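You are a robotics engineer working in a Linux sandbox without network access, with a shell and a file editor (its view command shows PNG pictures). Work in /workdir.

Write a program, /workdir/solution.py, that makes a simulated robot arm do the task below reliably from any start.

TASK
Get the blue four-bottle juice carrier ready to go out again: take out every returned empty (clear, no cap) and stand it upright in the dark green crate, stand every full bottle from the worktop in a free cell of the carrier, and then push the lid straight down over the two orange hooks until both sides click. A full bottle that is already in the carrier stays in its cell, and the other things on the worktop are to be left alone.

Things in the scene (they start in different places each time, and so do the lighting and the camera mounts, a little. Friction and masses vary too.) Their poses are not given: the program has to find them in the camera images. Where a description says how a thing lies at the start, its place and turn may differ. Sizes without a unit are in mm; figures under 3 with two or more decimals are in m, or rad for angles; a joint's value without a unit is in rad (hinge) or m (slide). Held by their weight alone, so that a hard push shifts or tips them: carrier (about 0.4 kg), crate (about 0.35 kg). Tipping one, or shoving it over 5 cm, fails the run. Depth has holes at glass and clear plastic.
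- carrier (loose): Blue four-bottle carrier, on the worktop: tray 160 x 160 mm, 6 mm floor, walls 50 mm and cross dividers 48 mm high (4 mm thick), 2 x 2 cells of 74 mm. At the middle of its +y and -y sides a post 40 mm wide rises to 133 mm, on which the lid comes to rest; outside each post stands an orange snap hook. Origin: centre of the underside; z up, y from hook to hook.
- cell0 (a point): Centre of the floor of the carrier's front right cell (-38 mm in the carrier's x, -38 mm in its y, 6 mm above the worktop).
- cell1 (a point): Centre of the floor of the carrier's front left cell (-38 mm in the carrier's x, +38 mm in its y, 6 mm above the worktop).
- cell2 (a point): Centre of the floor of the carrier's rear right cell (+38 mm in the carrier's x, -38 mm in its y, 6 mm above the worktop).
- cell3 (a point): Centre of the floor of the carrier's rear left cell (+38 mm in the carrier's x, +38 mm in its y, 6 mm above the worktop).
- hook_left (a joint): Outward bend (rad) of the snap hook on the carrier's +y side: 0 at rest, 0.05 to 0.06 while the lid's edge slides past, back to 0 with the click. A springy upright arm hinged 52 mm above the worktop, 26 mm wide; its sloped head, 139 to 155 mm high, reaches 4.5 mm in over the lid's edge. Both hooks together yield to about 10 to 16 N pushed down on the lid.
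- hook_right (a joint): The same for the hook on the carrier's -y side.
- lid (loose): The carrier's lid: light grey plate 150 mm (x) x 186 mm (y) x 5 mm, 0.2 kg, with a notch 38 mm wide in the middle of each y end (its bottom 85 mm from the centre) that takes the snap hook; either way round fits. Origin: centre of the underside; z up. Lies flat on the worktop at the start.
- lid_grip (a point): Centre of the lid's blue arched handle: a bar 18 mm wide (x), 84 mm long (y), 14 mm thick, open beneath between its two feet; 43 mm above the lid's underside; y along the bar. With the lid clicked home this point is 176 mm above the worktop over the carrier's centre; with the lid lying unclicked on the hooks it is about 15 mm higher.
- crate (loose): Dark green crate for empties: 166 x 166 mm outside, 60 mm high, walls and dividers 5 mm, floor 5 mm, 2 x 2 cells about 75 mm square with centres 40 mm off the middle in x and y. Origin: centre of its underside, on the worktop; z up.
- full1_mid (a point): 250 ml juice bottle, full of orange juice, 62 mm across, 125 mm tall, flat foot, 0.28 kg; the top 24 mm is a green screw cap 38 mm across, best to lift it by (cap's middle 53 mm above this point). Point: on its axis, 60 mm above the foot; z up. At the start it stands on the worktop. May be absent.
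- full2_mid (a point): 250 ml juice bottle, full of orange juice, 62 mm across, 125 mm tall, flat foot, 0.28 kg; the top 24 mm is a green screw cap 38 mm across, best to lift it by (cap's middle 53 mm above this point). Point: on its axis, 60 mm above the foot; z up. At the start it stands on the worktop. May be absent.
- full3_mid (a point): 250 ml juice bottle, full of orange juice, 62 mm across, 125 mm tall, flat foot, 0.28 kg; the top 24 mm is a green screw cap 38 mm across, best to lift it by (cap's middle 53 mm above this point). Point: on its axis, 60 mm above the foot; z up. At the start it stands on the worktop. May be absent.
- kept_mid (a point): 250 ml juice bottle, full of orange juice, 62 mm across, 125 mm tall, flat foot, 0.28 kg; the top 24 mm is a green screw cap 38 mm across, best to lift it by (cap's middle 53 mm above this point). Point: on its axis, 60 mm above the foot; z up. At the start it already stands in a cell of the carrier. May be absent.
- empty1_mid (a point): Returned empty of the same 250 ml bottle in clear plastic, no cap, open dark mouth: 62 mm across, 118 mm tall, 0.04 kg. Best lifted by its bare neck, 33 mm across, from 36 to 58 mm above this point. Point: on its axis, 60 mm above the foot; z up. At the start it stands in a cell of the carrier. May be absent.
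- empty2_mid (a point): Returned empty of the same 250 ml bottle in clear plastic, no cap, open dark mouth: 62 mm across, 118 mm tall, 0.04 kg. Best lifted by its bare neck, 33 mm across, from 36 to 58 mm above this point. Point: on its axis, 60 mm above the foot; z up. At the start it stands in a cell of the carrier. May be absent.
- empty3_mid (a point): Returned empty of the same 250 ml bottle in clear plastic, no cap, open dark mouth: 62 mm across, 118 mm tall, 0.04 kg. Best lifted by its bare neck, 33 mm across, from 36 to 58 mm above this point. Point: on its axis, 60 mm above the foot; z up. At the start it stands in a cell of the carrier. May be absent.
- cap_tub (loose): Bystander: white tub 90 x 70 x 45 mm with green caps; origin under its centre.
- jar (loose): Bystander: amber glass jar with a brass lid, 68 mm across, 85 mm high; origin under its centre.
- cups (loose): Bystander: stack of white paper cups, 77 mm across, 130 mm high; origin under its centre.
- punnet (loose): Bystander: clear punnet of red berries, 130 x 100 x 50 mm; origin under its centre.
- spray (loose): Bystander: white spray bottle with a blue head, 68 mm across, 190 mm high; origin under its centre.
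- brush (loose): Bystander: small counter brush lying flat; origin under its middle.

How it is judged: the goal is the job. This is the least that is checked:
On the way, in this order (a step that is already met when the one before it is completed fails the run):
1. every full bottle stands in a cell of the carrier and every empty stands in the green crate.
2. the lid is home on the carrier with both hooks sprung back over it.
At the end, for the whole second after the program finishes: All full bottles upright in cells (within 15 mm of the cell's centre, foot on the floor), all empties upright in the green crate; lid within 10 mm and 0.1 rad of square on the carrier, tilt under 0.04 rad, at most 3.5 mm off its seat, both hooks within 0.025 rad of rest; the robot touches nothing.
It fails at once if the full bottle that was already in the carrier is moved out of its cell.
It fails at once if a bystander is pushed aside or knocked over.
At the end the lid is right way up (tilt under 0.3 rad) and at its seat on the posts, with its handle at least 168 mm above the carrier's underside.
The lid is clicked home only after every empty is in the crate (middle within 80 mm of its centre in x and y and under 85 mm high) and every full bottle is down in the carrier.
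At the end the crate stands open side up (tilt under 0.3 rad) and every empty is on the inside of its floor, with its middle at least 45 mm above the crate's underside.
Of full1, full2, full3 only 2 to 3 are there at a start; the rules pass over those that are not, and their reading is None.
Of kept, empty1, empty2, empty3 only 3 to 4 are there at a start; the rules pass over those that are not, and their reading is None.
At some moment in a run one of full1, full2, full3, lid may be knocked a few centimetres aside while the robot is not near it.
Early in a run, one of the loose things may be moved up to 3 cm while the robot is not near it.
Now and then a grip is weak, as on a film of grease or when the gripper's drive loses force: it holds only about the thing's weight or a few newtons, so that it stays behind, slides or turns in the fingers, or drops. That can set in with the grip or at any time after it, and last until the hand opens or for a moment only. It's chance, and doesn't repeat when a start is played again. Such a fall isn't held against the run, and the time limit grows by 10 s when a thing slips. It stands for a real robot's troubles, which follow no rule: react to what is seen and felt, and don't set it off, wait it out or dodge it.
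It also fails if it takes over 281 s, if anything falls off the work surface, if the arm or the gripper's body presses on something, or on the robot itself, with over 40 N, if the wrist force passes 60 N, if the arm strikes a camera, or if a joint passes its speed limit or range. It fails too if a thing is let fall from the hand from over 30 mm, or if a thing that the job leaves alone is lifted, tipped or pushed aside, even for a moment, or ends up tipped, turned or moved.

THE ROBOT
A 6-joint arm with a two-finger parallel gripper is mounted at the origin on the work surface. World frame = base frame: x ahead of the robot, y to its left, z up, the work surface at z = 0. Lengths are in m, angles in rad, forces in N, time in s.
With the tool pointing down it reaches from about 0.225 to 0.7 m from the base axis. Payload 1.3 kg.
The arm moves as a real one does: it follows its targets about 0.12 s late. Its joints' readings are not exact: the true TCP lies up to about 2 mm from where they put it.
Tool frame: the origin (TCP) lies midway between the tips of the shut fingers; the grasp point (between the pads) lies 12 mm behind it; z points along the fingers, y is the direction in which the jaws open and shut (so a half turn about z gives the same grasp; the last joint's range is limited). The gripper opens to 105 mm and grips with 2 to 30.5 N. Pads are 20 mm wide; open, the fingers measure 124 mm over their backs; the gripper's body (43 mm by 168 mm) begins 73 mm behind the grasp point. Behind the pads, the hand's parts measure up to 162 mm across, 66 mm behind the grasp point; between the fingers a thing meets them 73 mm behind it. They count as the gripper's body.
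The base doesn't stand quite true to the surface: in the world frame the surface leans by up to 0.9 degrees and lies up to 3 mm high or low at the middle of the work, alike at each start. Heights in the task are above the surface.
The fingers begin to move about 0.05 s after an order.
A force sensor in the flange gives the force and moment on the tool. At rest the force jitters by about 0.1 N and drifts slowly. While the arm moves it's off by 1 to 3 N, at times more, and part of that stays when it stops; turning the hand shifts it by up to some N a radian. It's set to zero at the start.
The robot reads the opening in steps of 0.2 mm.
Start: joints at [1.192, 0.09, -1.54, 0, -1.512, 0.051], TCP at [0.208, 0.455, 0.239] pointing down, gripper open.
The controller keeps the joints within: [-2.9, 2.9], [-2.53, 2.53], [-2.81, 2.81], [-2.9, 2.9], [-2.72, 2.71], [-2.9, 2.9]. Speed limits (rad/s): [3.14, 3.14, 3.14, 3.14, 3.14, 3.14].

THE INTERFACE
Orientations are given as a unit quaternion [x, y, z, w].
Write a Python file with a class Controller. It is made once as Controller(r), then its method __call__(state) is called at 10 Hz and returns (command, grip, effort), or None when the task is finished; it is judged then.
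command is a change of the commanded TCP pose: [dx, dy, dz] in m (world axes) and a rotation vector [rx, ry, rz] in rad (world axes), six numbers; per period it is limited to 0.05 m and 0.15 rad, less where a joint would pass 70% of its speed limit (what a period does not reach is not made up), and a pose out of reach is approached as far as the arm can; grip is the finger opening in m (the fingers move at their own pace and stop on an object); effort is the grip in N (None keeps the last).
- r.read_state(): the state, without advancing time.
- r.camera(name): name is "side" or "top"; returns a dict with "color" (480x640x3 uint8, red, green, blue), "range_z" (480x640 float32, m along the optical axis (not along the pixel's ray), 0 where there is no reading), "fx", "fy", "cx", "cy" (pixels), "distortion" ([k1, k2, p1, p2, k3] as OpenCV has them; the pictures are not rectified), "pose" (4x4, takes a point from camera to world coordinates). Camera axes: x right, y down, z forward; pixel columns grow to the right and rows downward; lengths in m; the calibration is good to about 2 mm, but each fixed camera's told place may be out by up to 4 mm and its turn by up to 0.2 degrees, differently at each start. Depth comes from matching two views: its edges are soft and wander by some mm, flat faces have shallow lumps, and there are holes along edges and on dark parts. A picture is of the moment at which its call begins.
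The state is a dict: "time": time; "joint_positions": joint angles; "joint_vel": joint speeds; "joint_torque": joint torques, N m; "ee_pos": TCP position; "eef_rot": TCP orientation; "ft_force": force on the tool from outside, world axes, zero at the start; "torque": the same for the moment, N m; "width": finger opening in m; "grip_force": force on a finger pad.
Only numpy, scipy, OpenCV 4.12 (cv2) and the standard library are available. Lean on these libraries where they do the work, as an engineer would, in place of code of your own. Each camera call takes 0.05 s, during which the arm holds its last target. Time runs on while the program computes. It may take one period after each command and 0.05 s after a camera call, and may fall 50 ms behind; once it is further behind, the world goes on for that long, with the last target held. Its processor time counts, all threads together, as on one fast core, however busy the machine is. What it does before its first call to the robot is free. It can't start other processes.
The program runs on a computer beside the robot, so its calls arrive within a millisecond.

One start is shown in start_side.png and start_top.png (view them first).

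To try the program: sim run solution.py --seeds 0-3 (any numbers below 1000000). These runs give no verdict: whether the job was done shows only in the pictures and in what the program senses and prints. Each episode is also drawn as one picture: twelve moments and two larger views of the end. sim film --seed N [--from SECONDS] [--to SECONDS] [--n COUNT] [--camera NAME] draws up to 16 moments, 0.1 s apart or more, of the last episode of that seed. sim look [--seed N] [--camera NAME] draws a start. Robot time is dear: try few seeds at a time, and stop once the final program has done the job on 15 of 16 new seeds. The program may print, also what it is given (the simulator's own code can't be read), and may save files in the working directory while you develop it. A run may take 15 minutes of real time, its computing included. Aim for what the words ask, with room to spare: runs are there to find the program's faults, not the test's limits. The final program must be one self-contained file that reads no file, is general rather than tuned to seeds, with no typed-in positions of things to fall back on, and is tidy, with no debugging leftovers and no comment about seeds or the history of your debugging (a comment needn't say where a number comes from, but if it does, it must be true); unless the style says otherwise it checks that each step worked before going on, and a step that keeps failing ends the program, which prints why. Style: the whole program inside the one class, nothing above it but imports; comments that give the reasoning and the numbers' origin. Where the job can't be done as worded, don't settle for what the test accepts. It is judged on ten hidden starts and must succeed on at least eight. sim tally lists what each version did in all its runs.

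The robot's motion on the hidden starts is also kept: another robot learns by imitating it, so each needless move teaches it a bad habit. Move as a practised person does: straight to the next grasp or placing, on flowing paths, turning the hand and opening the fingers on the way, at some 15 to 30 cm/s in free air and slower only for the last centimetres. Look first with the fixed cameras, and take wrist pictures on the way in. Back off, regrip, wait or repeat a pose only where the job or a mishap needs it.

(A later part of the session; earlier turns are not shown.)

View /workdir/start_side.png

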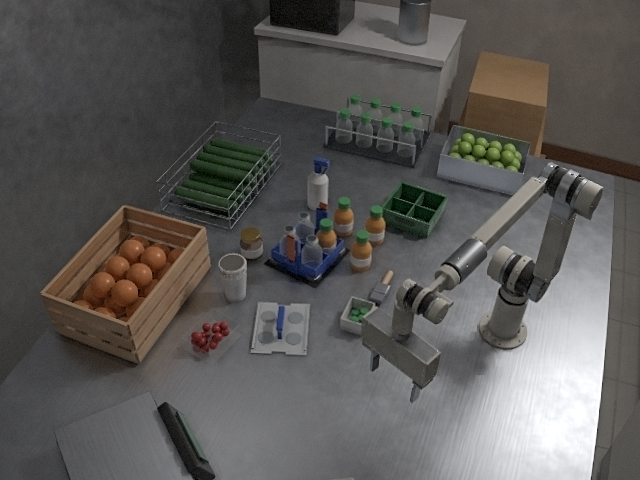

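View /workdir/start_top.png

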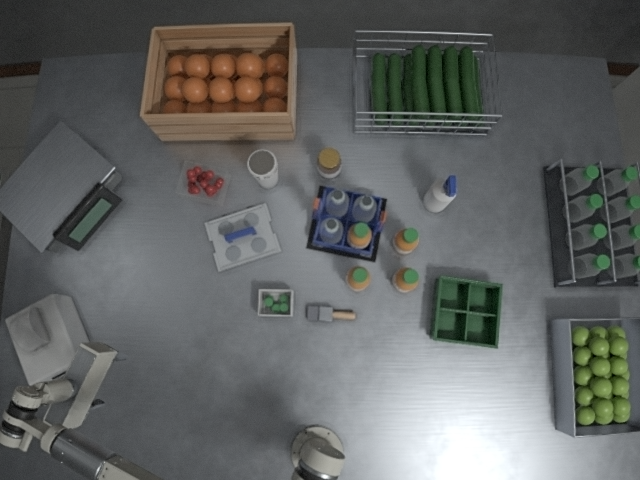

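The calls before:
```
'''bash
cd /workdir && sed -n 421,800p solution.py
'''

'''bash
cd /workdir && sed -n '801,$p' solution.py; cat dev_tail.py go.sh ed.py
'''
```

```text
        seen = []
        for xy, (shape, channel) in (self.find_fulls if kind is self.FULL else self.find_empties)(view):
            if np.hypot(*xy) < self.REACH and self.can_stand(xy) and not covered(xy, 0.018):
                pose, found = self.fit(view, [(shape + [0, 0, self.floor_at(xy)], channel, False)], [*xy, 0], (2.5, 1.5))
                seen.append(pose[:2] if found > 0.6 else xy)
        # A bottle is forgotten only if its place is seen to be bare, or if it has turned up less
        # than its own width away.
        self.bottles[kind.name] = seen + [b for b in self.bottles[kind.name] if not bare(b)
                                          and all(np.linalg.norm(b - s) > 0.055 for s in seen)]
        for mark in [m for m in self.marks if m.kind is kind and not covered(m.xy, 0.026)]:
            self.marks = [m for m in self.marks if m is not mark]
            for xy in seen:
                if np.linalg.norm(xy - mark.xy) < 0.012:
                    self.calibrate(mark, xy)

    def calibrate(self, mark, xy):
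        """Kalman update of the camera's offset from where a bottle that was set down is seen.

        The jaws centre a bottle along their own axis only; across it the bottle keeps the error
        it was gripped with. So it is seen at xy = release + carry @ (seen + offset - grip) - offset.
        """
        model = mark.carry - np.eye(2)
        surprise = xy - mark.release - mark.carry @ mark.miss - model @ self.offset[:2]
        spread = model @ self.offset_cov @ model.T + np.eye(2) * 0.0013 ** 2    # half a pixel of noise
        gain = self.offset_cov @ model.T @ np.linalg.inv(spread)
        if surprise @ np.linalg.solve(spread, surprise) < 3.5 ** 2:    # else it was knocked meanwhile
            self.offset[:2] += gain @ surprise
            self.offset_cov -= gain @ model @ self.offset_cov

    def find_fallen(self, view, kind):
        """A bottle that doesn't stand: (the middle of its cap or neck, its axis from the foot), or None."""
        taken = view.hidden.astype(np.uint8)
        for xy in sum(self.bottles.values(), []):
            outline = self.project(view, self.posed(self.drum(0.033, 0, 0.09, 0.13), xy))
            cv2.fillConvexPoly(taken, cv2.convexHull(outline.astype(np.int32)), 1)

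        def middle(pixels, radius):
            """The visible half of a round body is on average pi/4 of its radius before the axis."""
            ray = self.rays[pixels].mean(0) @ view.pose[:3, :3].T
            surface = view.pose[:3, 3] + ray * np.median(view.depth[pixels][~view.hole[pixels]])
            return surface + np.pi / 4 * radius * ray / np.linalg.norm(ray)

        if kind is self.EMPTY:
            # The hole in the depth tells no height, so this serves for one that lies on the worktop.
            for pixels in self.blobs(self.morph(view.hole & (taken == 0), cv2.MORPH_OPEN, 9), 600, 1200):
                shape = self.on_level(view, pixels, kind.span)
                centre = shape.mean(0)
                _, spread, axes = np.linalg.svd(shape - centre, full_matrices=False)
                if np.hypot(*centre) < self.REACH and 1.5 < spread[0] / spread[1] < 2.3 and not self.floor_at(centre):
                    axis = axes[0] * np.sign(np.mean(((shape - centre) @ axes[0]) ** 3))    # the thin end trails
                    return np.r_[centre + 0.057 * axis, kind.span], np.r_[axis, 0]
            return None
        # Closing the juice's patch bridges the label; the berries are redder.
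        juice = self.morph(view.is_orange & (view.g > view.b + 12) & (view.z > 0.02) & (taken == 0), cv2.MORPH_CLOSE, 19)
        caps = view.is_green & (view.z > 0.02) & (taken == 0) & ~self.inside(self.CRATE, view.points[..., :2], 0.01)
        for body in self.blobs(self.morph(juice, cv2.MORPH_OPEN, 13), 400, 1500):
            centre = middle(body, kind.span)
            for cap in self.blobs(caps, 60, 350):
                point = middle(cap, kind.width / 2)
                axis = point - centre
                if max(centre[2], point[2]) < kind.span + 0.012:
                    point[2], axis[2] = kind.span, 0.0
                if 0.05 < np.linalg.norm(axis) < 0.085 and np.hypot(*point[:2]) < self.REACH:
                    axis /= np.linalg.norm(axis)
                    if axis[2] < 0.95 or point[2] > 0.14:                 # else it does stand
                        return point, axis
        return None

    def plate_points(self, view, pose, z):
        """What the camera sees on both sides of the handle of a lid at that pose and height."""
        spots = np.array(np.meshgrid([-0.06, -0.05, -0.04, 0.04, 0.05, 0.06], np.linspace(-0.07, 0.07, 25), z))
        spots = self.posed(spots.reshape(3, -1).T, pose)
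        spots = spots[~self.sample(view, view.hidden, spots)]
        grey = ~self.sample(view, view.hole | view.is_blue | view.is_green, spots)
        return self.sample(view, view.points, spots)[grey].astype(float), len(spots)

    def lid_discs(self):
        """The four grey discs on the lid's top, as measured in rectified pictures."""
        return [self.drum(0.0225, 0) + centre for centre in self.box(0.038, 0.038, 0.0)]

    def track_lid(self, view):
        """The handle is a blue bar 45 mm over a flat grey plate, on the worktop or on top of things."""
        for pixels in self.blobs(view.is_blue & (view.z > 0.025) & ~view.hidden, 70, 700):
            top = np.percentile(view.z[pixels], 70) - 0.042
            bar = tuple(i[view.z[pixels] > top + 0.02] for i in pixels)      # without its feet
            pose, size = self.bounding_rect(view, bar, top + 0.042)
            if np.hypot(*pose[:2]) > self.REACH or size[0] > 0.04 or not 0.068 < size[1] < 0.11:
                continue
            points, visible = self.plate_points(view, pose, top)
            if len(points) < max(50, 0.85 * visible):
                continue
            terms = np.c_[points[:, :2] - pose[:2], np.ones(len(points))]
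            plane = np.linalg.lstsq(terms, points[:, 2], rcond=None)[0]
            if np.std(points[:, 2] - terms @ plane) > 0.006 or abs(plane[2] - top) > 0.012:
                continue
            top, slope = plane[2], plane[:2]
            if np.hypot(*slope) < 0.06:                   # level, as far as the depth's lumps can tell
                top, slope = (0.005 if top < 0.011 else top), np.zeros(2)
            normal = np.r_[-slope, 1] / np.linalg.norm(np.r_[slope, 1])
            pose[:2] = self.bounding_rect(view, bar, top + 0.042)[0][:2] - 0.042 * normal[:2]
            tilt = Rotation.align_vectors(self.posed(normal[None], [0, 0, -pose[2]]), [[0, 0, 1]])[0]
            # The discs are sharper than the handle, unless glare has wiped them out.
            fine, found = self.fit(view, [(tilt.apply(disc) + [0, 0, top], view.dark, False) for disc in self.lid_discs()],
                                   pose, (3, 2, 1.5))
            self.dbg = (found, fine - pose)
            pose = fine if found > 0.55 else pose
            self.lid = SimpleNamespace(pose=pose, base=np.r_[pose[:2], top] - 0.005 * normal, normal=normal)
            return

    def track_clutter(self, view):
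        """Keeps points on whatever else stands out of the worktop, one per centimetre square."""
        points = view.points[::2, ::2][((view.z > 0.016) & ~view.hidden)[::2, ::2]].astype(float)
        radius = np.hypot(points[:, 0], points[:, 1])
        keep = (radius > 0.16) & (radius < self.REACH + 0.1)
        for tray in (self.CARRIER, self.CRATE):
            keep &= ~self.inside(tray, points[:, :2], 0.022)
        for bottle in sum(self.bottles.values(), []):
            keep &= np.linalg.norm(points[:, :2] - bottle, axis=1) > 0.042
        points = np.vstack([points[keep], self.clutter[self.sample(view, view.hidden, self.clutter)]])
        points = points[np.argsort(-points[:, 2])]
        self.clutter = points[np.unique((points[:, :2] * 100).round() @ [1000, 1], return_index=True)[1]]

    def look(self):
        view = self.view = self.take_picture()
        for tray in (self.CARRIER, self.CRATE):
            self.track_tray(view, tray)
        if "carrier" in self.poses and "crate" in self.poses:
            for kind in (self.FULL, self.EMPTY):
                self.track_bottles(view, kind)
            if not (self.held and self.held.kind is self.LID):
                self.track_lid(view)
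            self.track_clutter(view)
        return view

    # ------------------------------------------------------------------ moving

    def tick(self):
        """Sends the pose in self.pos and self.ori for one period."""
        pos = self.table[:3, :3] @ self.pos + self.table[:3, 3]
        ori = Rotation.from_matrix(self.table[:3, :3]) * self.ori
        command = np.r_[pos - self.sent_pos, (ori * self.sent_ori.inv()).as_rotvec()]
        self.sent_pos, self.sent_ori = pos, ori
        self.lifts = self.lifts[-8:] + [self.state["ft_force"][2]]
        yield command, self.opening, self.effort

    def adopt_pose(self):
        """At rest and unloaded the arm is where its target is: restarts the books from there."""
        self.sent_pos, self.sent_ori = self.state["ee_pos"].copy(), Rotation.from_quat(self.state["eef_rot"])
        self.pos, self.ori = self.tcp(), Rotation.from_matrix(self.table[:3, :3].T) * self.sent_ori

    def push(self):
        """Upward force on the tool above its recent level, which takes out the sensor's drift."""
        return self.state["ft_force"][2] - np.median(self.lifts)

    def lost_grip(self):
        return self.held is not None and self.state["width"] < self.held.kind.width - 0.008

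    def route(self, goal, ori):
        """Straight up, an arch over all that is in the way, straight down.

        Returns the points and, for each, how far along the arch it is (0 to 1).
        """
        start = self.pos
        distance = np.linalg.norm(goal[:2] - start[:2])
        t = np.linspace(0, 1, 80)[:, None]
        share = np.linspace(0, 1, 40)
        line = start[:2] + share[:, None] * (goal[:2] - start[:2])
        things = self.obstacles()
        gaps = np.linalg.norm(line[:, None] - things[:, :2], axis=2)
        hang, radius = (self.held.kind.grasp, self.held.kind.span + 0.02) if self.held else (0.0, 0.05)
        askew = min(o.apply([0, 0, -1])[2] for o in (self.ori, ori)) < 0.92
        if askew:                                         # hand and load sweep wide as they turn
            hang, radius = hang + 0.02, 0.14
        need = self.MARGIN + np.maximum(((gaps < radius) * things[:, 2]).max(1) + hang,
                                        ((gaps < 0.10) * things[:, 2]).max(1) - 0.075)   # the gripper's body
        need = np.maximum(need, 0.19 * askew)
        low = [max(need[share * distance < 0.03].max() - 0.012, start[2]),
               max(need[(1 - share) * distance < 0.03].max() - 0.012, goal[2])]
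        bulge = min(0.05, 0.35 * distance)
        aloft = start[2] > need[0] + 0.02
        for crest in np.arange(0, 0.5, 0.01):
            a, d = np.r_[start[:2], max(low[0], crest - 0.07)], np.r_[goal[:2], max(low[1], crest - 0.07)]
            b, c = np.r_[a[:2], max(low[0] + bulge, crest)], np.r_[d[:2], max(low[1] + bulge, crest)]
            if aloft and crest <= start[2]:
                b = np.r_[(2 * a[:2] + d[:2]) / 3, a[2]]
            arch = (1 - t) ** 3 * a + 3 * t * (1 - t) ** 2 * b + 3 * t ** 2 * (1 - t) * c + t ** 3 * d
            done = np.linalg.norm(arch[:, :2] - start[:2], axis=1) / max(distance, 1e-9)
            if (arch[:, 2] > np.interp(done, share, need) - 0.013).all():
                break
        return (np.vstack([start, arch, goal]), np.r_[0, done, 1])

    def travel(self, aim, zones=(), looks=(0.27, 0.15), straight=False):
        """Moves to aim() = (position, attitude) and says how that ended.

        A picture is taken at each distance-to-go in `looks`, and the rest of the path is bent to
        the new aim. `zones` are (lowest z, highest z, speed) for the way down.
        """
        goal, ori = aim()
        corners, stage = (np.array([self.pos, goal]), np.array([0.0, 1.0])) if straight else self.route(goal, ori)
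        run = np.r_[0, np.cumsum(np.linalg.norm(np.diff(corners, axis=0), axis=1) + 1e-9)]
        s = np.linspace(0, run[-1], max(4, int(run[-1] / 0.003)))
        path = np.column_stack([np.interp(s, run, c) for c in corners.T])
        stage = np.interp(s, run, stage)
        falling = (stage > 0.999) | (straight and goal[2] < self.pos[2])
        # The hand turns evenly over the arch's length, where it is clear of everything.
        arc = np.cumsum((stage > 0) & (stage < 0.999))
        arc = arc / arc[-1]
        first = self.ori
        turns = np.outer(arc, (ori * first.inv()).as_rotvec())
        ds = s[1]
        rates = [(np.linalg.norm(np.gradient(turns, axis=0), axis=1), self.TURN_RATE),
                 (np.abs(np.gradient(self.joints(path, Rotation.from_rotvec(turns) * first), axis=0)).max(1), self.JOINT_RATE)]
        bend = np.linalg.norm(np.gradient(np.gradient(path, axis=0), axis=0), axis=1) / ds ** 2
        speed = np.minimum(self.SPEED, np.sqrt(1.5 * self.ACCEL / (bend + 1e-9)))
        for change, limit in rates:
            speed = np.minimum(speed, limit * ds / (change + 1e-9))
        for lowest, highest, limit in zones:
            speed[falling & (path[:, 2] > lowest) & (path[:, 2] < highest)] = limit
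        speed[[0, -1]] = 0
        speed = np.sqrt((speed ** 2 + 2 * self.ACCEL * np.abs(s[:, None] - s)).min(1))
        times = np.r_[0, np.cumsum(2 * ds / (speed[1:] + speed[:-1]))]

        distance = np.linalg.norm(goal[:2] - self.pos[:2])
        looks = [d for d in looks if d < distance]
        index = np.arange(len(s))
        for now in np.linspace(0, times[-1], int(np.ceil(times[-1] / self.PERIOD)) + 1)[1:]:
            k = np.interp(now, times, index)
            self.pos = np.array([np.interp(k, index, c) for c in path.T])
            self.ori = Rotation.from_rotvec([np.interp(k, index, c) for c in turns.T]) * first
            yield from self.tick()
            k = int(k)
            if self.lost_grip():
                return "lost"
            if self.held and not straight and stage[k] == 0 and self.state["grip_force"] < 0.8 * self.effort:
                return "weak"
            if self.held and not falling[k] and self.push() < -9.0:       # three times a full bottle's weight
                return "snagged"
            if falling[k] and self.push() > 4.0:
                return "touched"
            if looks and (1 - stage[k]) * distance < looks[0]:
                looks.pop(0)
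                self.look()
                goal, ori = aim()
                if np.linalg.norm(goal - path[-1]) > 0.08:
                    return "gone"
                rest = np.clip((arc - arc[k]) / max(1 - arc[k], 1e-9), 0, 1)
                rest = (rest * rest * (3 - 2 * rest))[:, None]
                path += rest * (goal - path[-1])
                turns += rest * ((ori * first.inv()).as_rotvec() - turns[-1])
        return "arrived"

    def shift(self, by, speed=None):
        """A short straight move that keeps the hand's attitude."""
        goal = self.pos + by
        zones = [(-1, 1, speed)] if speed else []
        return (yield from self.travel(lambda: (goal, self.ori), zones, looks=(), straight=True))

    def set_jaws(self, opening):
        """Opens or shuts the hand; the standstill is used for a picture."""
        self.opening = opening
        yield from self.tick()
        self.look()
        for _ in range(12):
            before = self.state["width"]
            yield from self.tick()
            if abs(self.state["width"] - before) < 0.0007 or self.state["width"] > opening - 0.006 > 0:
                break

    # ------------------------------------------------------------------ handling

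    def hand_room(self, point, ori, things):
        """Least gap between the open hand, with its TCP at `point`, and the things round it."""
        local = (things - point) @ ori.as_matrix()
        # Half sizes of fingers, body and wrist, and how far behind the TCP each counts from.
        parts = (((0.010, self.OPENING / 2 + 0.010), -0.008), ((0.022, 0.084), 0.065), ((0.10, 0.10), 0.22))
        beside = np.vstack([np.abs(local[local[:, 2] < -behind, :2]) - half for half, behind in parts])
        return np.linalg.norm(np.maximum(beside, 0), axis=1).min(initial=1.0)

    def choose_yaw(self, xy, z, lean, prefer):
        """The yaw at a bottle that needs least turning, leaves room round the hand and is in reach."""
        things = self.obstacles()
        gaps = np.linalg.norm(things[:, :2] - xy, axis=1)
        things = things[(gaps > 0.033) & (gaps < 0.14)]
        yaws = prefer + 0.15 * np.arange(-20, 21)
        oris = self.attitude(yaws, lean)
        room = np.array([self.hand_room(np.r_[xy, z], ori, things) for ori in oris])
        strain = self.strain(np.r_[xy, self.HOOK_TOP + self.FULL.grasp + self.MARGIN], oris)
        return yaws[np.argmin(np.abs(yaws - prefer) + 300 * np.maximum(0, 0.012 - room) + 20 * strain)]

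    def lean_for(self, *places):
        """Far out, leaning the fingers away from the base brings the wrist in far enough to lift a
        bottle over the hooks. Flat pads hold a round neck at any lean, which is kept while carrying.
        """
        far = max(np.hypot(*xy) for xy in places)
        return np.clip((far - 0.685) / self.HAND, 0, 0.35)

    def yaw(self):
        x = self.ori.apply([1, 0, 0])
        return np.arctan2(x[1], x[0])

    def pick(self, kind, locate):
        """Goes to locate() = (TCP position as seen, attitude) and grips; True if the thing is in the hand."""
        def aim():
            point, ori = locate()
            return point + self.offset, ori

        self.effort = kind.effort
        top = locate()[0][2] - kind.grasp + kind.top
        outcome = yield from self.travel(aim, [(top - 0.008, top + 0.008, 0.08)])
        if outcome != "arrived":
            self.note(f"the {kind.name} is not where it was seen")
            return False
        seen = locate()[0]
        yield from self.tick()
        return (yield from self.grip(kind, seen))

    def grip(self, kind, seen):
        """Shuts the hand on the thing whose grasp the camera put at `seen`; True if the width fits."""
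        yield from self.set_jaws(0.0)
        if abs(self.state["width"] - kind.width) > 0.006:
            self.note(f"the grip on the {kind.name} is {self.state['width'] * 1000:.0f} mm wide")
            yield from self.set_jaws(self.OPENING)
            return False
        self.adopt_pose()
        self.held = SimpleNamespace(kind=kind, seen=seen, miss=seen[:2] - self.pos[:2], sure=True,
                                    across=self.turn(self.yaw())[:, 0], hang=kind.grasp + self.pos[2] - seen[2])
        return True

    def carry(self, aim, zones=(), looks=(0.27, 0.15)):
        """Travels with the load. If the grip gives way on the way up, goes back down and grips anew."""
        start, kind, seen = self.pos.copy(), self.held.kind, self.held.seen
        for _ in range(self.TRIES):
            outcome = yield from self.travel(aim, zones, looks)
            stayed = outcome == "lost" and np.linalg.norm(self.tcp() - start) < 0.04
            if outcome == "snagged":
                self.note(f"the {kind.name} is caught on something")
                yield from self.shift(start - self.pos, 0.08)
                yield from self.release()
                return "lost"
            if outcome != "weak" and not stayed:
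                break
            self.note(f"weak grip on the {kind.name} ({self.state['grip_force']:.0f} N): gripping it anew")
            self.pos[2] = self.tcp()[2] + 0.002 if self.pos[2] < self.tcp()[2] + 0.04 else self.pos[2] - 0.03
            outcome = yield from self.shift(start - self.pos)
            if outcome == "lost" and self.tcp()[2] > start[2] + 0.04:
                break
            yield from self.release()
            if np.linalg.norm(start - self.pos) > 0.001:
                yield from self.shift(start - self.pos, 0.08)
            if not (yield from self.grip(kind, seen)):
                return "lost"
            self.held.sure = False                        # it may have been dragged by a few millimetres
        else:
            raise RuntimeError(f"the grip on the {kind.name} keeps giving way")
        if outcome == "lost":
            self.note(f"the {kind.name} slipped from the hand")
            yield from self.release()
        return outcome

    def over(self, xy, yaw, floor):
        """The TCP position that puts the held thing's foot at xy on `floor`."""
        off_centre = (self.held.miss + self.offset[:2]) @ self.held.across
        return np.r_[xy + self.offset[:2] - off_centre * self.turn(yaw)[:, 0], floor + self.held.hang]

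    def release(self):
        self.held = None
        yield from self.set_jaws(self.OPENING)

    def wrench(self):
        """Force and moment, averaged over a short standstill."""
        readings = []
        for _ in range(5):
            yield from self.tick()
            readings.append(np.r_[self.state["ft_force"], self.state["torque"]])
        return np.mean(readings[2:], axis=0)

    def step_off_wall(self):
        """The foot has met a wall's top: the moment tells on which side, and the hand shifts away."""
        self.pos[2] = self.tcp()[2] - 0.005               # about 10 N against the arm's give
        pressed = yield from self.wrench()
```

```text
        yield from self.shift([0, 0, 0.018])
        force, moment = np.split(pressed - (yield from self.wrench()), 2)
        moment -= np.cross([0, 0, -self.SENSOR - self.held.hang], force)
        side = np.array([-moment[1], moment[0]])
        self.note(f"the {self.held.kind.name} met a wall {force.round(1)} {(side / force[2]).round(3)}")
        yield from self.shift(np.r_[-0.006 * side / np.linalg.norm(side), 0])

    def move_bottle(self, kind, xy):
        """Takes the bottle at xy to a free cell of its tray; True if it was set down there."""
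        tray = self.home_of(kind)

        def closest(places, to):
            return min(places, key=lambda p: np.linalg.norm(p - to), default=np.zeros(2))

        cell = closest(self.free_cells(tray), xy)
        lean, yaw = self.lean_for(xy, cell), self.yaw()

        def source():
            nonlocal xy, yaw
            xy = closest(self.strays(kind), xy)
            yaw = self.choose_yaw(xy, self.floor_at(xy) + kind.grasp, lean, yaw)
            return np.r_[xy, self.floor_at(xy) + kind.grasp], self.attitude(yaw, lean)

        def target():
            nonlocal cell, yaw
            cell = closest(self.free_cells(tray), cell)
            yaw = self.choose_yaw(cell, tray.floor + kind.grasp, lean, yaw)
            return self.over(cell, yaw, tray.floor - 0.002), self.attitude(yaw, lean)

        if not (yield from self.pick(kind, source)):
            return False
        self.bottles[kind.name] = [b for b in self.bottles[kind.name] if np.linalg.norm(b - xy) > 0.03]
        seat, rim = tray.floor + self.held.hang, tray.rim + self.held.hang
        zones = [(rim - 0.008, rim + 0.008, 0.08), (0, seat + 0.005, 0.03)]
        outcome = yield from self.carry(target, zones)
        for attempt in itertools.count():
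            # A bottle that slid in the fingers lands up to 25 mm early; a wall is 44 mm up or more.
            if outcome != "touched" or self.tcp()[2] < seat + 0.03:
                break
            if attempt == self.TRIES:
                raise RuntimeError(f"the {kind.name} won't go into the {tray.name}")
            yield from self.step_off_wall()
            outcome = yield from self.shift([0, 0, seat - 0.002 - self.pos[2]], 0.06)
        if outcome == "gone":
            raise RuntimeError(f"the cell of the {tray.name} is no longer free")
        if outcome == "lost":
            self.held, self.opening = None, self.OPENING
            return False
        if outcome == "arrived":
            yield from self.tick()
        self.pos[2] = max(self.pos[2], self.tcp()[2])     # takes the pressure off
        self.bottles[kind.name].append(cell)
        if self.held.sure:
            self.marks.append(SimpleNamespace(kind=kind, xy=cell, release=self.tcp()[:2], miss=self.held.miss,
                                              carry=np.outer(self.turn(self.yaw())[:, 0], self.held.across)))
        yield from self.release()
        return True

    def plan_righting(self, kind, point, axis):
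        """Hand poses for gripping a fallen bottle's neck and for standing it on a bare spot.

        The hand keeps an angle to the bottle's axis, and so leans at both ends of the move.
        Angles, spots and turns are tried in order of ease until the hand has room and the joints
        are comfortable all the way.
        """
        things = self.obstacles()
        along = np.clip((things - point) @ axis, -0.12, 0.02)
        things = things[np.linalg.norm(things - point - along[:, None] * axis, axis=1) > 0.042]   # not the bottle itself
        things = np.vstack([things * [1, 1, share] for share in (1, 0.75, 0.5, 0.25)])             # nor under their tops
        spots = np.mgrid[0.15:0.61:0.03, -0.5:0.51:0.03].reshape(2, -1).T
        spots = spots[(np.abs(np.hypot(*spots.T) - 0.47) < 0.13) & (cKDTree(things[:, :2]).query(spots)[0] > 0.075)]
        spots = spots[np.argsort(np.linalg.norm(spots - point[:2], axis=1))][:24:3]
        heading, rise = np.arctan2(axis[1], axis[0]), np.arcsin(axis[2])

        def tcp_for(pads, ori):
            return pads + ori.apply([0, 0, 0.012])

        def comfortable(a, a_ori, b, b_ori):
            share = np.array([0, 0, 0.25, 0.5, 0.75, 1, 1])[:, None]
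            path = a + share * (b - a)
            path[1:-1, 2] = 0.29
            return not self.strain(path, Rotation.from_rotvec(share * (b_ori * a_ori.inv()).as_rotvec()) * a_ori).any()

        for gap, angle, side in itertools.product((0.008, 0.001), (0.75, 0.55, 0.95, 0.35, 1.15, 1.35), (1, -1)):
            lean, yaw = np.pi / 2 - rise - angle, heading + np.pi * (side < 0)
            ori = self.attitude(yaw, -side * lean)
            grasp = tcp_for(point, ori)
            if lean > 1.25 or self.hand_room(grasp, ori, things) < gap or not comfortable(self.pos, self.ori, grasp, ori):
                continue
            for turn, spot in itertools.product(sorted(np.arange(-5, 6) * 0.4, key=abs), spots):
                last = self.attitude(yaw + turn, side * angle)
                stand = tcp_for(np.r_[spot, kind.grasp + 0.012], last)
                if self.hand_room(stand, last, things) > 0.015 and comfortable(grasp, ori, stand, last):
                    return (grasp, ori), (stand, last)
        return None

    def stand_up(self, kind, point, axis):
        """Stands a fallen bottle on the worktop; True if the camera then finds it standing."""
        plan = self.plan_righting(kind, point, axis) if axis[2] > -0.4 else None
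        if plan is None:
            self.note(f"the hand can't get at the fallen {kind.name}")
            return False
        self.note(f"standing up a fallen {kind.name}")
        grasp, (stand, last) = plan
        if not (yield from self.pick(kind, lambda: grasp)):
            return False
        # Where the pads are along the neck is only known to some millimetres: it goes down until it touches.
        outcome = yield from self.carry(lambda: (stand - [0, 0, 0.012], last), [(0, stand[2] + 0.02, 0.03)], looks=())
        if outcome == "lost":
            return False
        self.pos[2] = max(self.pos[2], self.tcp()[2])
        yield from self.release()
        self.bottles[kind.name].append(stand[:2])
        yield from self.step_aside()
        return not self.missing()

    def handle_yaw(self, pose):
        """Along the lid's handle, the way round that turns the hand least within the last joint's range."""
        bearing = np.arctan2(pose[1], pose[0])
        return self.nearest_turn(pose[2] + np.pi / 2, np.clip(self.yaw(), bearing - 0.7, bearing + 0.7), np.pi)

    def lid_lies(self, height):
        """Whether the lid lies level on the carrier with its underside below `height`.

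        It is at 133 mm when home and at 148 on both hooks; with one side clicked it is 0.09 rad askew.
        """
        return (self.lid is not None and self.inside(self.CARRIER, self.lid.pose[:2], -0.05)
                and self.lid.normal[2] == 1 and self.SEAT - 0.008 < self.lid.base[2] < height)

    def centre_lid(self):
        """The camera sees the held lid beside the hand; set against the carrier, its own error drops out."""
        view = self.take_picture(load=False)
        carrier = self.poses["carrier"]
        guess = np.r_[carrier[:2] + (self.tcp() - self.pos)[:2], self.yaw() + np.pi / 2]
        top = self.tcp()[2] - self.held.hang + 0.005
        points, _ = self.plate_points(view, guess, top)
        slid = top - np.median(points[:, 2]) if len(points) > 15 else 0.0
        if 0.005 < slid < 0.02:
            self.held.hang, top = self.held.hang + slid, top - slid
        # The arm hides most of the discs, but not the ends of the plate.
        parts = [(disc + [0, 0, top], view.dark, False) for disc in self.lid_discs()]
        pose, found = self.fit(view, parts + [(self.box(0.075, 0.093, top), -view.dark, False)], guess, (3, 2, 1.5))
        self.note(f"DEV centre {((guess - pose) * 1000).round(1)} {found:.2f} {slid:.4f}")
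        if found > 0.15:
            self.pos[:2] += np.clip((guess - pose)[:2], -0.008, 0.008)

    def press_lid(self, wary):
        """Down until the force is well over the 16 N to which the hooks yield.

        On the hooks' slopes 4.5 N is not reached until the lid is below 147 mm. Any earlier, it
        is on a hook's top, and if `wary` the push ends there with False, before the other side
        can click. Should the pads slide down the handle, the fingertips go on to push on the plate.
        """
        free = np.median(self.lifts[-4:]) if wary else self.state["ft_force"][2]
        while (load := self.state["ft_force"][2] - free) < 22 and self.tcp()[2] > self.SEAT - 0.005:
            if wary and load > 4.5 and self.tcp()[2] - self.held.hang > 0.1495:
                self.pos[2] = self.tcp()[2] + 0.003
                return False
            self.pos[2] -= 0.0025
            yield from self.tick()
        self.note(f"DEV pressed {self.tcp()[2] - self.held.hang:.4f}")
        self.pos[2] = self.tcp()[2]
        yield from self.tick()
        return True

    def fit_lid(self):
        """Takes the lid to the carrier and presses it on; True if the camera then finds it home."""
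        lid, yaw = self.lid, self.handle_yaw(self.lid.pose)

        def source():
            tilt = Rotation.align_vectors([self.lid.normal], [[0, 0, 1]])[0]
            along = self.nearest_turn(self.lid.pose[2] + np.pi / 2, yaw, np.pi)
            return self.lid.base + self.LID.grasp * self.lid.normal, tilt * self.attitude(along)

        def target():
            carrier = self.poses["carrier"]
            along = self.nearest_turn(carrier[2] + np.pi / 2, yaw, np.pi)
            return self.over(carrier[:2], along, self.HOOK_TOP + 0.006), self.attitude(along)

        on_hooks = self.lid_lies(0.152)
        if not (yield from self.pick(self.LID, source)):
            return False
        if not on_hooks and not self.bottles_done():      # the looks on the way found one out of place
            yield from self.release()
            return False
        self.lid = None
        if on_hooks:
            yield from self.press_lid(wary=False)
        else:
            blind = lid.base[2] > 0.1                     # the lid has been hiding the carrier
            if blind and lid.normal[2] < 1:
                # The low side may be under its hook, which reaches 4.5 mm in: slide it out first.
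                along = self.ori.apply([1, 0, 0])
                yield from self.shift(0.008 * np.sign(along[2]) * along, 0.03)
            for attempt in range(3):
                if blind:
                    if (yield from self.carry(self.aside(), looks=())) != "arrived":
                        return False
                    self.look()
                yaw = self.handle_yaw(self.poses["carrier"])
                if (yield from self.carry(target, looks=(0.27, 0.18))) == "lost":
                    return False
                self.centre_lid()
                if (yield from self.press_lid(wary=attempt < 2)):
                    break
                self.note("the lid met the top of a hook; has the carrier moved?")
                blind = True
        # Until it is seen again the lid is taken to be under the hand, so that the fingers clear it.
        self.lid = SimpleNamespace(pose=self.poses["carrier"], normal=np.array([0, 0, 1]),
                                   base=np.r_[self.poses["carrier"][:2], self.HOOK_TOP])
        yield from self.release()
        yield from self.step_aside()
        self.note(f"DEV lid {((self.lid.pose - self.poses['carrier']) * 1000).round(1)} {self.lid.base[2]:.4f} {self.lid.normal}")
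        return self.lid_lies(self.SEAT + 0.0055)

    def aside(self):
        """An aim beside where the hand is, from which the arm doesn't hide that place.

        The wrist's motors stick out to the left, so a swing to the right has to be wider.
        """
        xy = self.tcp()[:2]
        swing = 0.42 if np.arctan2(xy[1], xy[0]) < 0.55 else -0.65
        goal = np.r_[self.turn(swing) @ xy * np.clip(np.hypot(*xy), 0.45, 0.55) / np.hypot(*xy), 0.26]
        ori = self.attitude(self.yaw() + swing / 2)
        return lambda: (goal, ori)

    def step_aside(self):
        yield from self.travel(self.aside(), looks=())
        self.look()

    def missing(self):
        return [kind for kind in (self.FULL, self.EMPTY) if len(self.bottles[kind.name]) < self.counts[kind.name]]

    def bottles_done(self):
        return not (self.missing() or self.strays(self.FULL) or self.strays(self.EMPTY))

    def job(self):
        for _ in range(self.TRIES):
            self.look()
            self.adopt_pose()
            if self.lid:
                break
            yield from self.tick()
        else:
            raise RuntimeError("can't find the carrier, the crate and the lid")
        self.counts = {name: len(places) for name, places in self.bottles.items()}

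        failures = 0
        while not self.lid_lies(self.SEAT + 0.0055):
            todo = [(kind, xy) for kind in (self.EMPTY, self.FULL) if self.free_cells(self.home_of(kind))
                    for xy in self.strays(kind)]
            fallen = [(kind, *found) for kind in self.missing() if (found := self.find_fallen(self.view, kind))]
            if fallen:
                step, worked = "standing up a fallen bottle", (yield from self.stand_up(*fallen[0]))
            elif todo:
                # The nearest first, so that the way back from the crate brings a full bottle along.
                kind, xy = min(todo, key=lambda job: np.linalg.norm(job[1] - self.pos[:2]))
                step, worked = f"moving the {kind.name}", (yield from self.move_bottle(kind, xy))
            elif not self.bottles_done():
                step, worked = "finding a place for every bottle", False
            elif self.lid is None:
                step, worked = "finding the lid", False
            else:
                step, worked = "fitting the lid", (yield from self.fit_lid())
            failures = 0 if worked else failures + 1
            if failures > self.TRIES:
                raise RuntimeError(f"{step} keeps failing")
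            if not worked:
                yield from self.step_aside()
        self.note("the bottles are in place and the lid is home")

import pickle, time, os
Base=Controller
class Controller(Base):
    def __init__(s,r):
        s.shots=[];s.log=[];s.ev=[]
        class R:
            def read_state(_): return r.read_state()
            def camera(_,n):
                st=r.read_state();c=r.camera(n);s.shots.append((st,c,s.held));return c
        super().__init__(R())
    def look(s):
        t=time.process_time();old={k:v.copy() for k,v in s.poses.items()};ob={k:list(v) for k,v in s.bottles.items()};v=super().look();t=time.process_time()-t
        s.ev.append((s.state['time'],t,{k:v.copy() for k,v in s.poses.items()},{k:list(v) for k,v in s.bottles.items()}))
        for k in old:
            if k in s.poses and np.linalg.norm(old[k][:2]-s.poses[k][:2])>.002: s.note(f'DEV {k} moved {((s.poses[k]-old[k])*1000).round(1)} tcp dist {np.linalg.norm(s.tcp()[:2]-old[k][:2]):.2f}')
        for k in ob:
            if len(ob[k])!=len(s.bottles[k]): s.state['time']>0 and s.note(f'DEV {k} count {len(ob[k])}->{len(s.bottles[k])}')
            elif ob[k]:
                for b in s.bottles[k]:
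                    d=min(np.linalg.norm(b-o) for o in ob[k])
                    if d>.004: s.note(f'DEV {k} moved {d*1000:.0f} tcp dist {np.linalg.norm(s.tcp()[:2]-b):.2f}')
        return v
    def calibrate(s,m,xy):
        super().calibrate(m,xy)
        s.cal=getattr(s,'cal',[])+[f"{m.kind.name[0]} {((xy-m.xy)*1000).round(1)}->{(s.offset[:2]*1000).round(1)}"]
    def __call__(s,st):
        try: out=super().__call__(st)
        except Exception:
            import traceback;print(traceback.format_exc());out=None
        s.log.append((st,s.pos.copy() if hasattr(s,'pos') else None,s.tcp() if s.table is not None else None,s.opening,s.held.kind.name if s.held else '',s.effort))
        if out is None:
            tag=int(s.shots[0][1]['pose'][0,3]*1e6)
            print('tag',tag,'looks',len(s.ev),'cpu max %.3f'%max(e[1] for e in s.ev[1:] or s.ev),'sd',(np.sqrt(np.diag(s.offset_cov))*1000).round(1),'; '.join(getattr(s,'cal',[])[:6]))
            pickle.dump(dict(log=s.log,shots=[(a,dict(c,color=cv2.imencode('.png',c['color'])[1].ravel(),range_z=cv2.imencode('.png',(c['range_z']*1e4).astype(np.uint16))[1].ravel()),h) for a,c,h in s.shots[:1]+s.shots[1:][-55:]],ev=s.ev,table=s.table,offset=s.offset),open(f'/workdir/data/r{tag}.pkl','wb'))
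        return out
    def tick(s):
        yield from super().tick()
        weak=s.held is not None and s.state['grip_force']<.8*s.effort and s.opening==0
        if weak and not getattr(s,'wk',0): s.note(f"DEV weak {s.held.kind.name} {s.state['grip_force']:.1f} at {s.tcp().round(3)}")
        s.wk=weak
#!/bin/bash
cd /workdir; cat solution.py dev_tail.py $2 > dev.py; sim run dev.py --seeds $1 | grep -v -e drawn -e printed -e ' run$' | sed 's/(forces smoothed[^)]*)//'
s=open('/workdir/solution.py').read()
def rep(a,b,new):
    global s
    i=s.index(a);j=s.index(b,i) if b else len(s);s=s[:i]+new+s[j:]
def sub(a,b):
    global s
    assert s.count(a)==1,(a,s.count(a));s=s.replace(a,b)
def save(): open('/workdir/solution.py','w').write(s)
```

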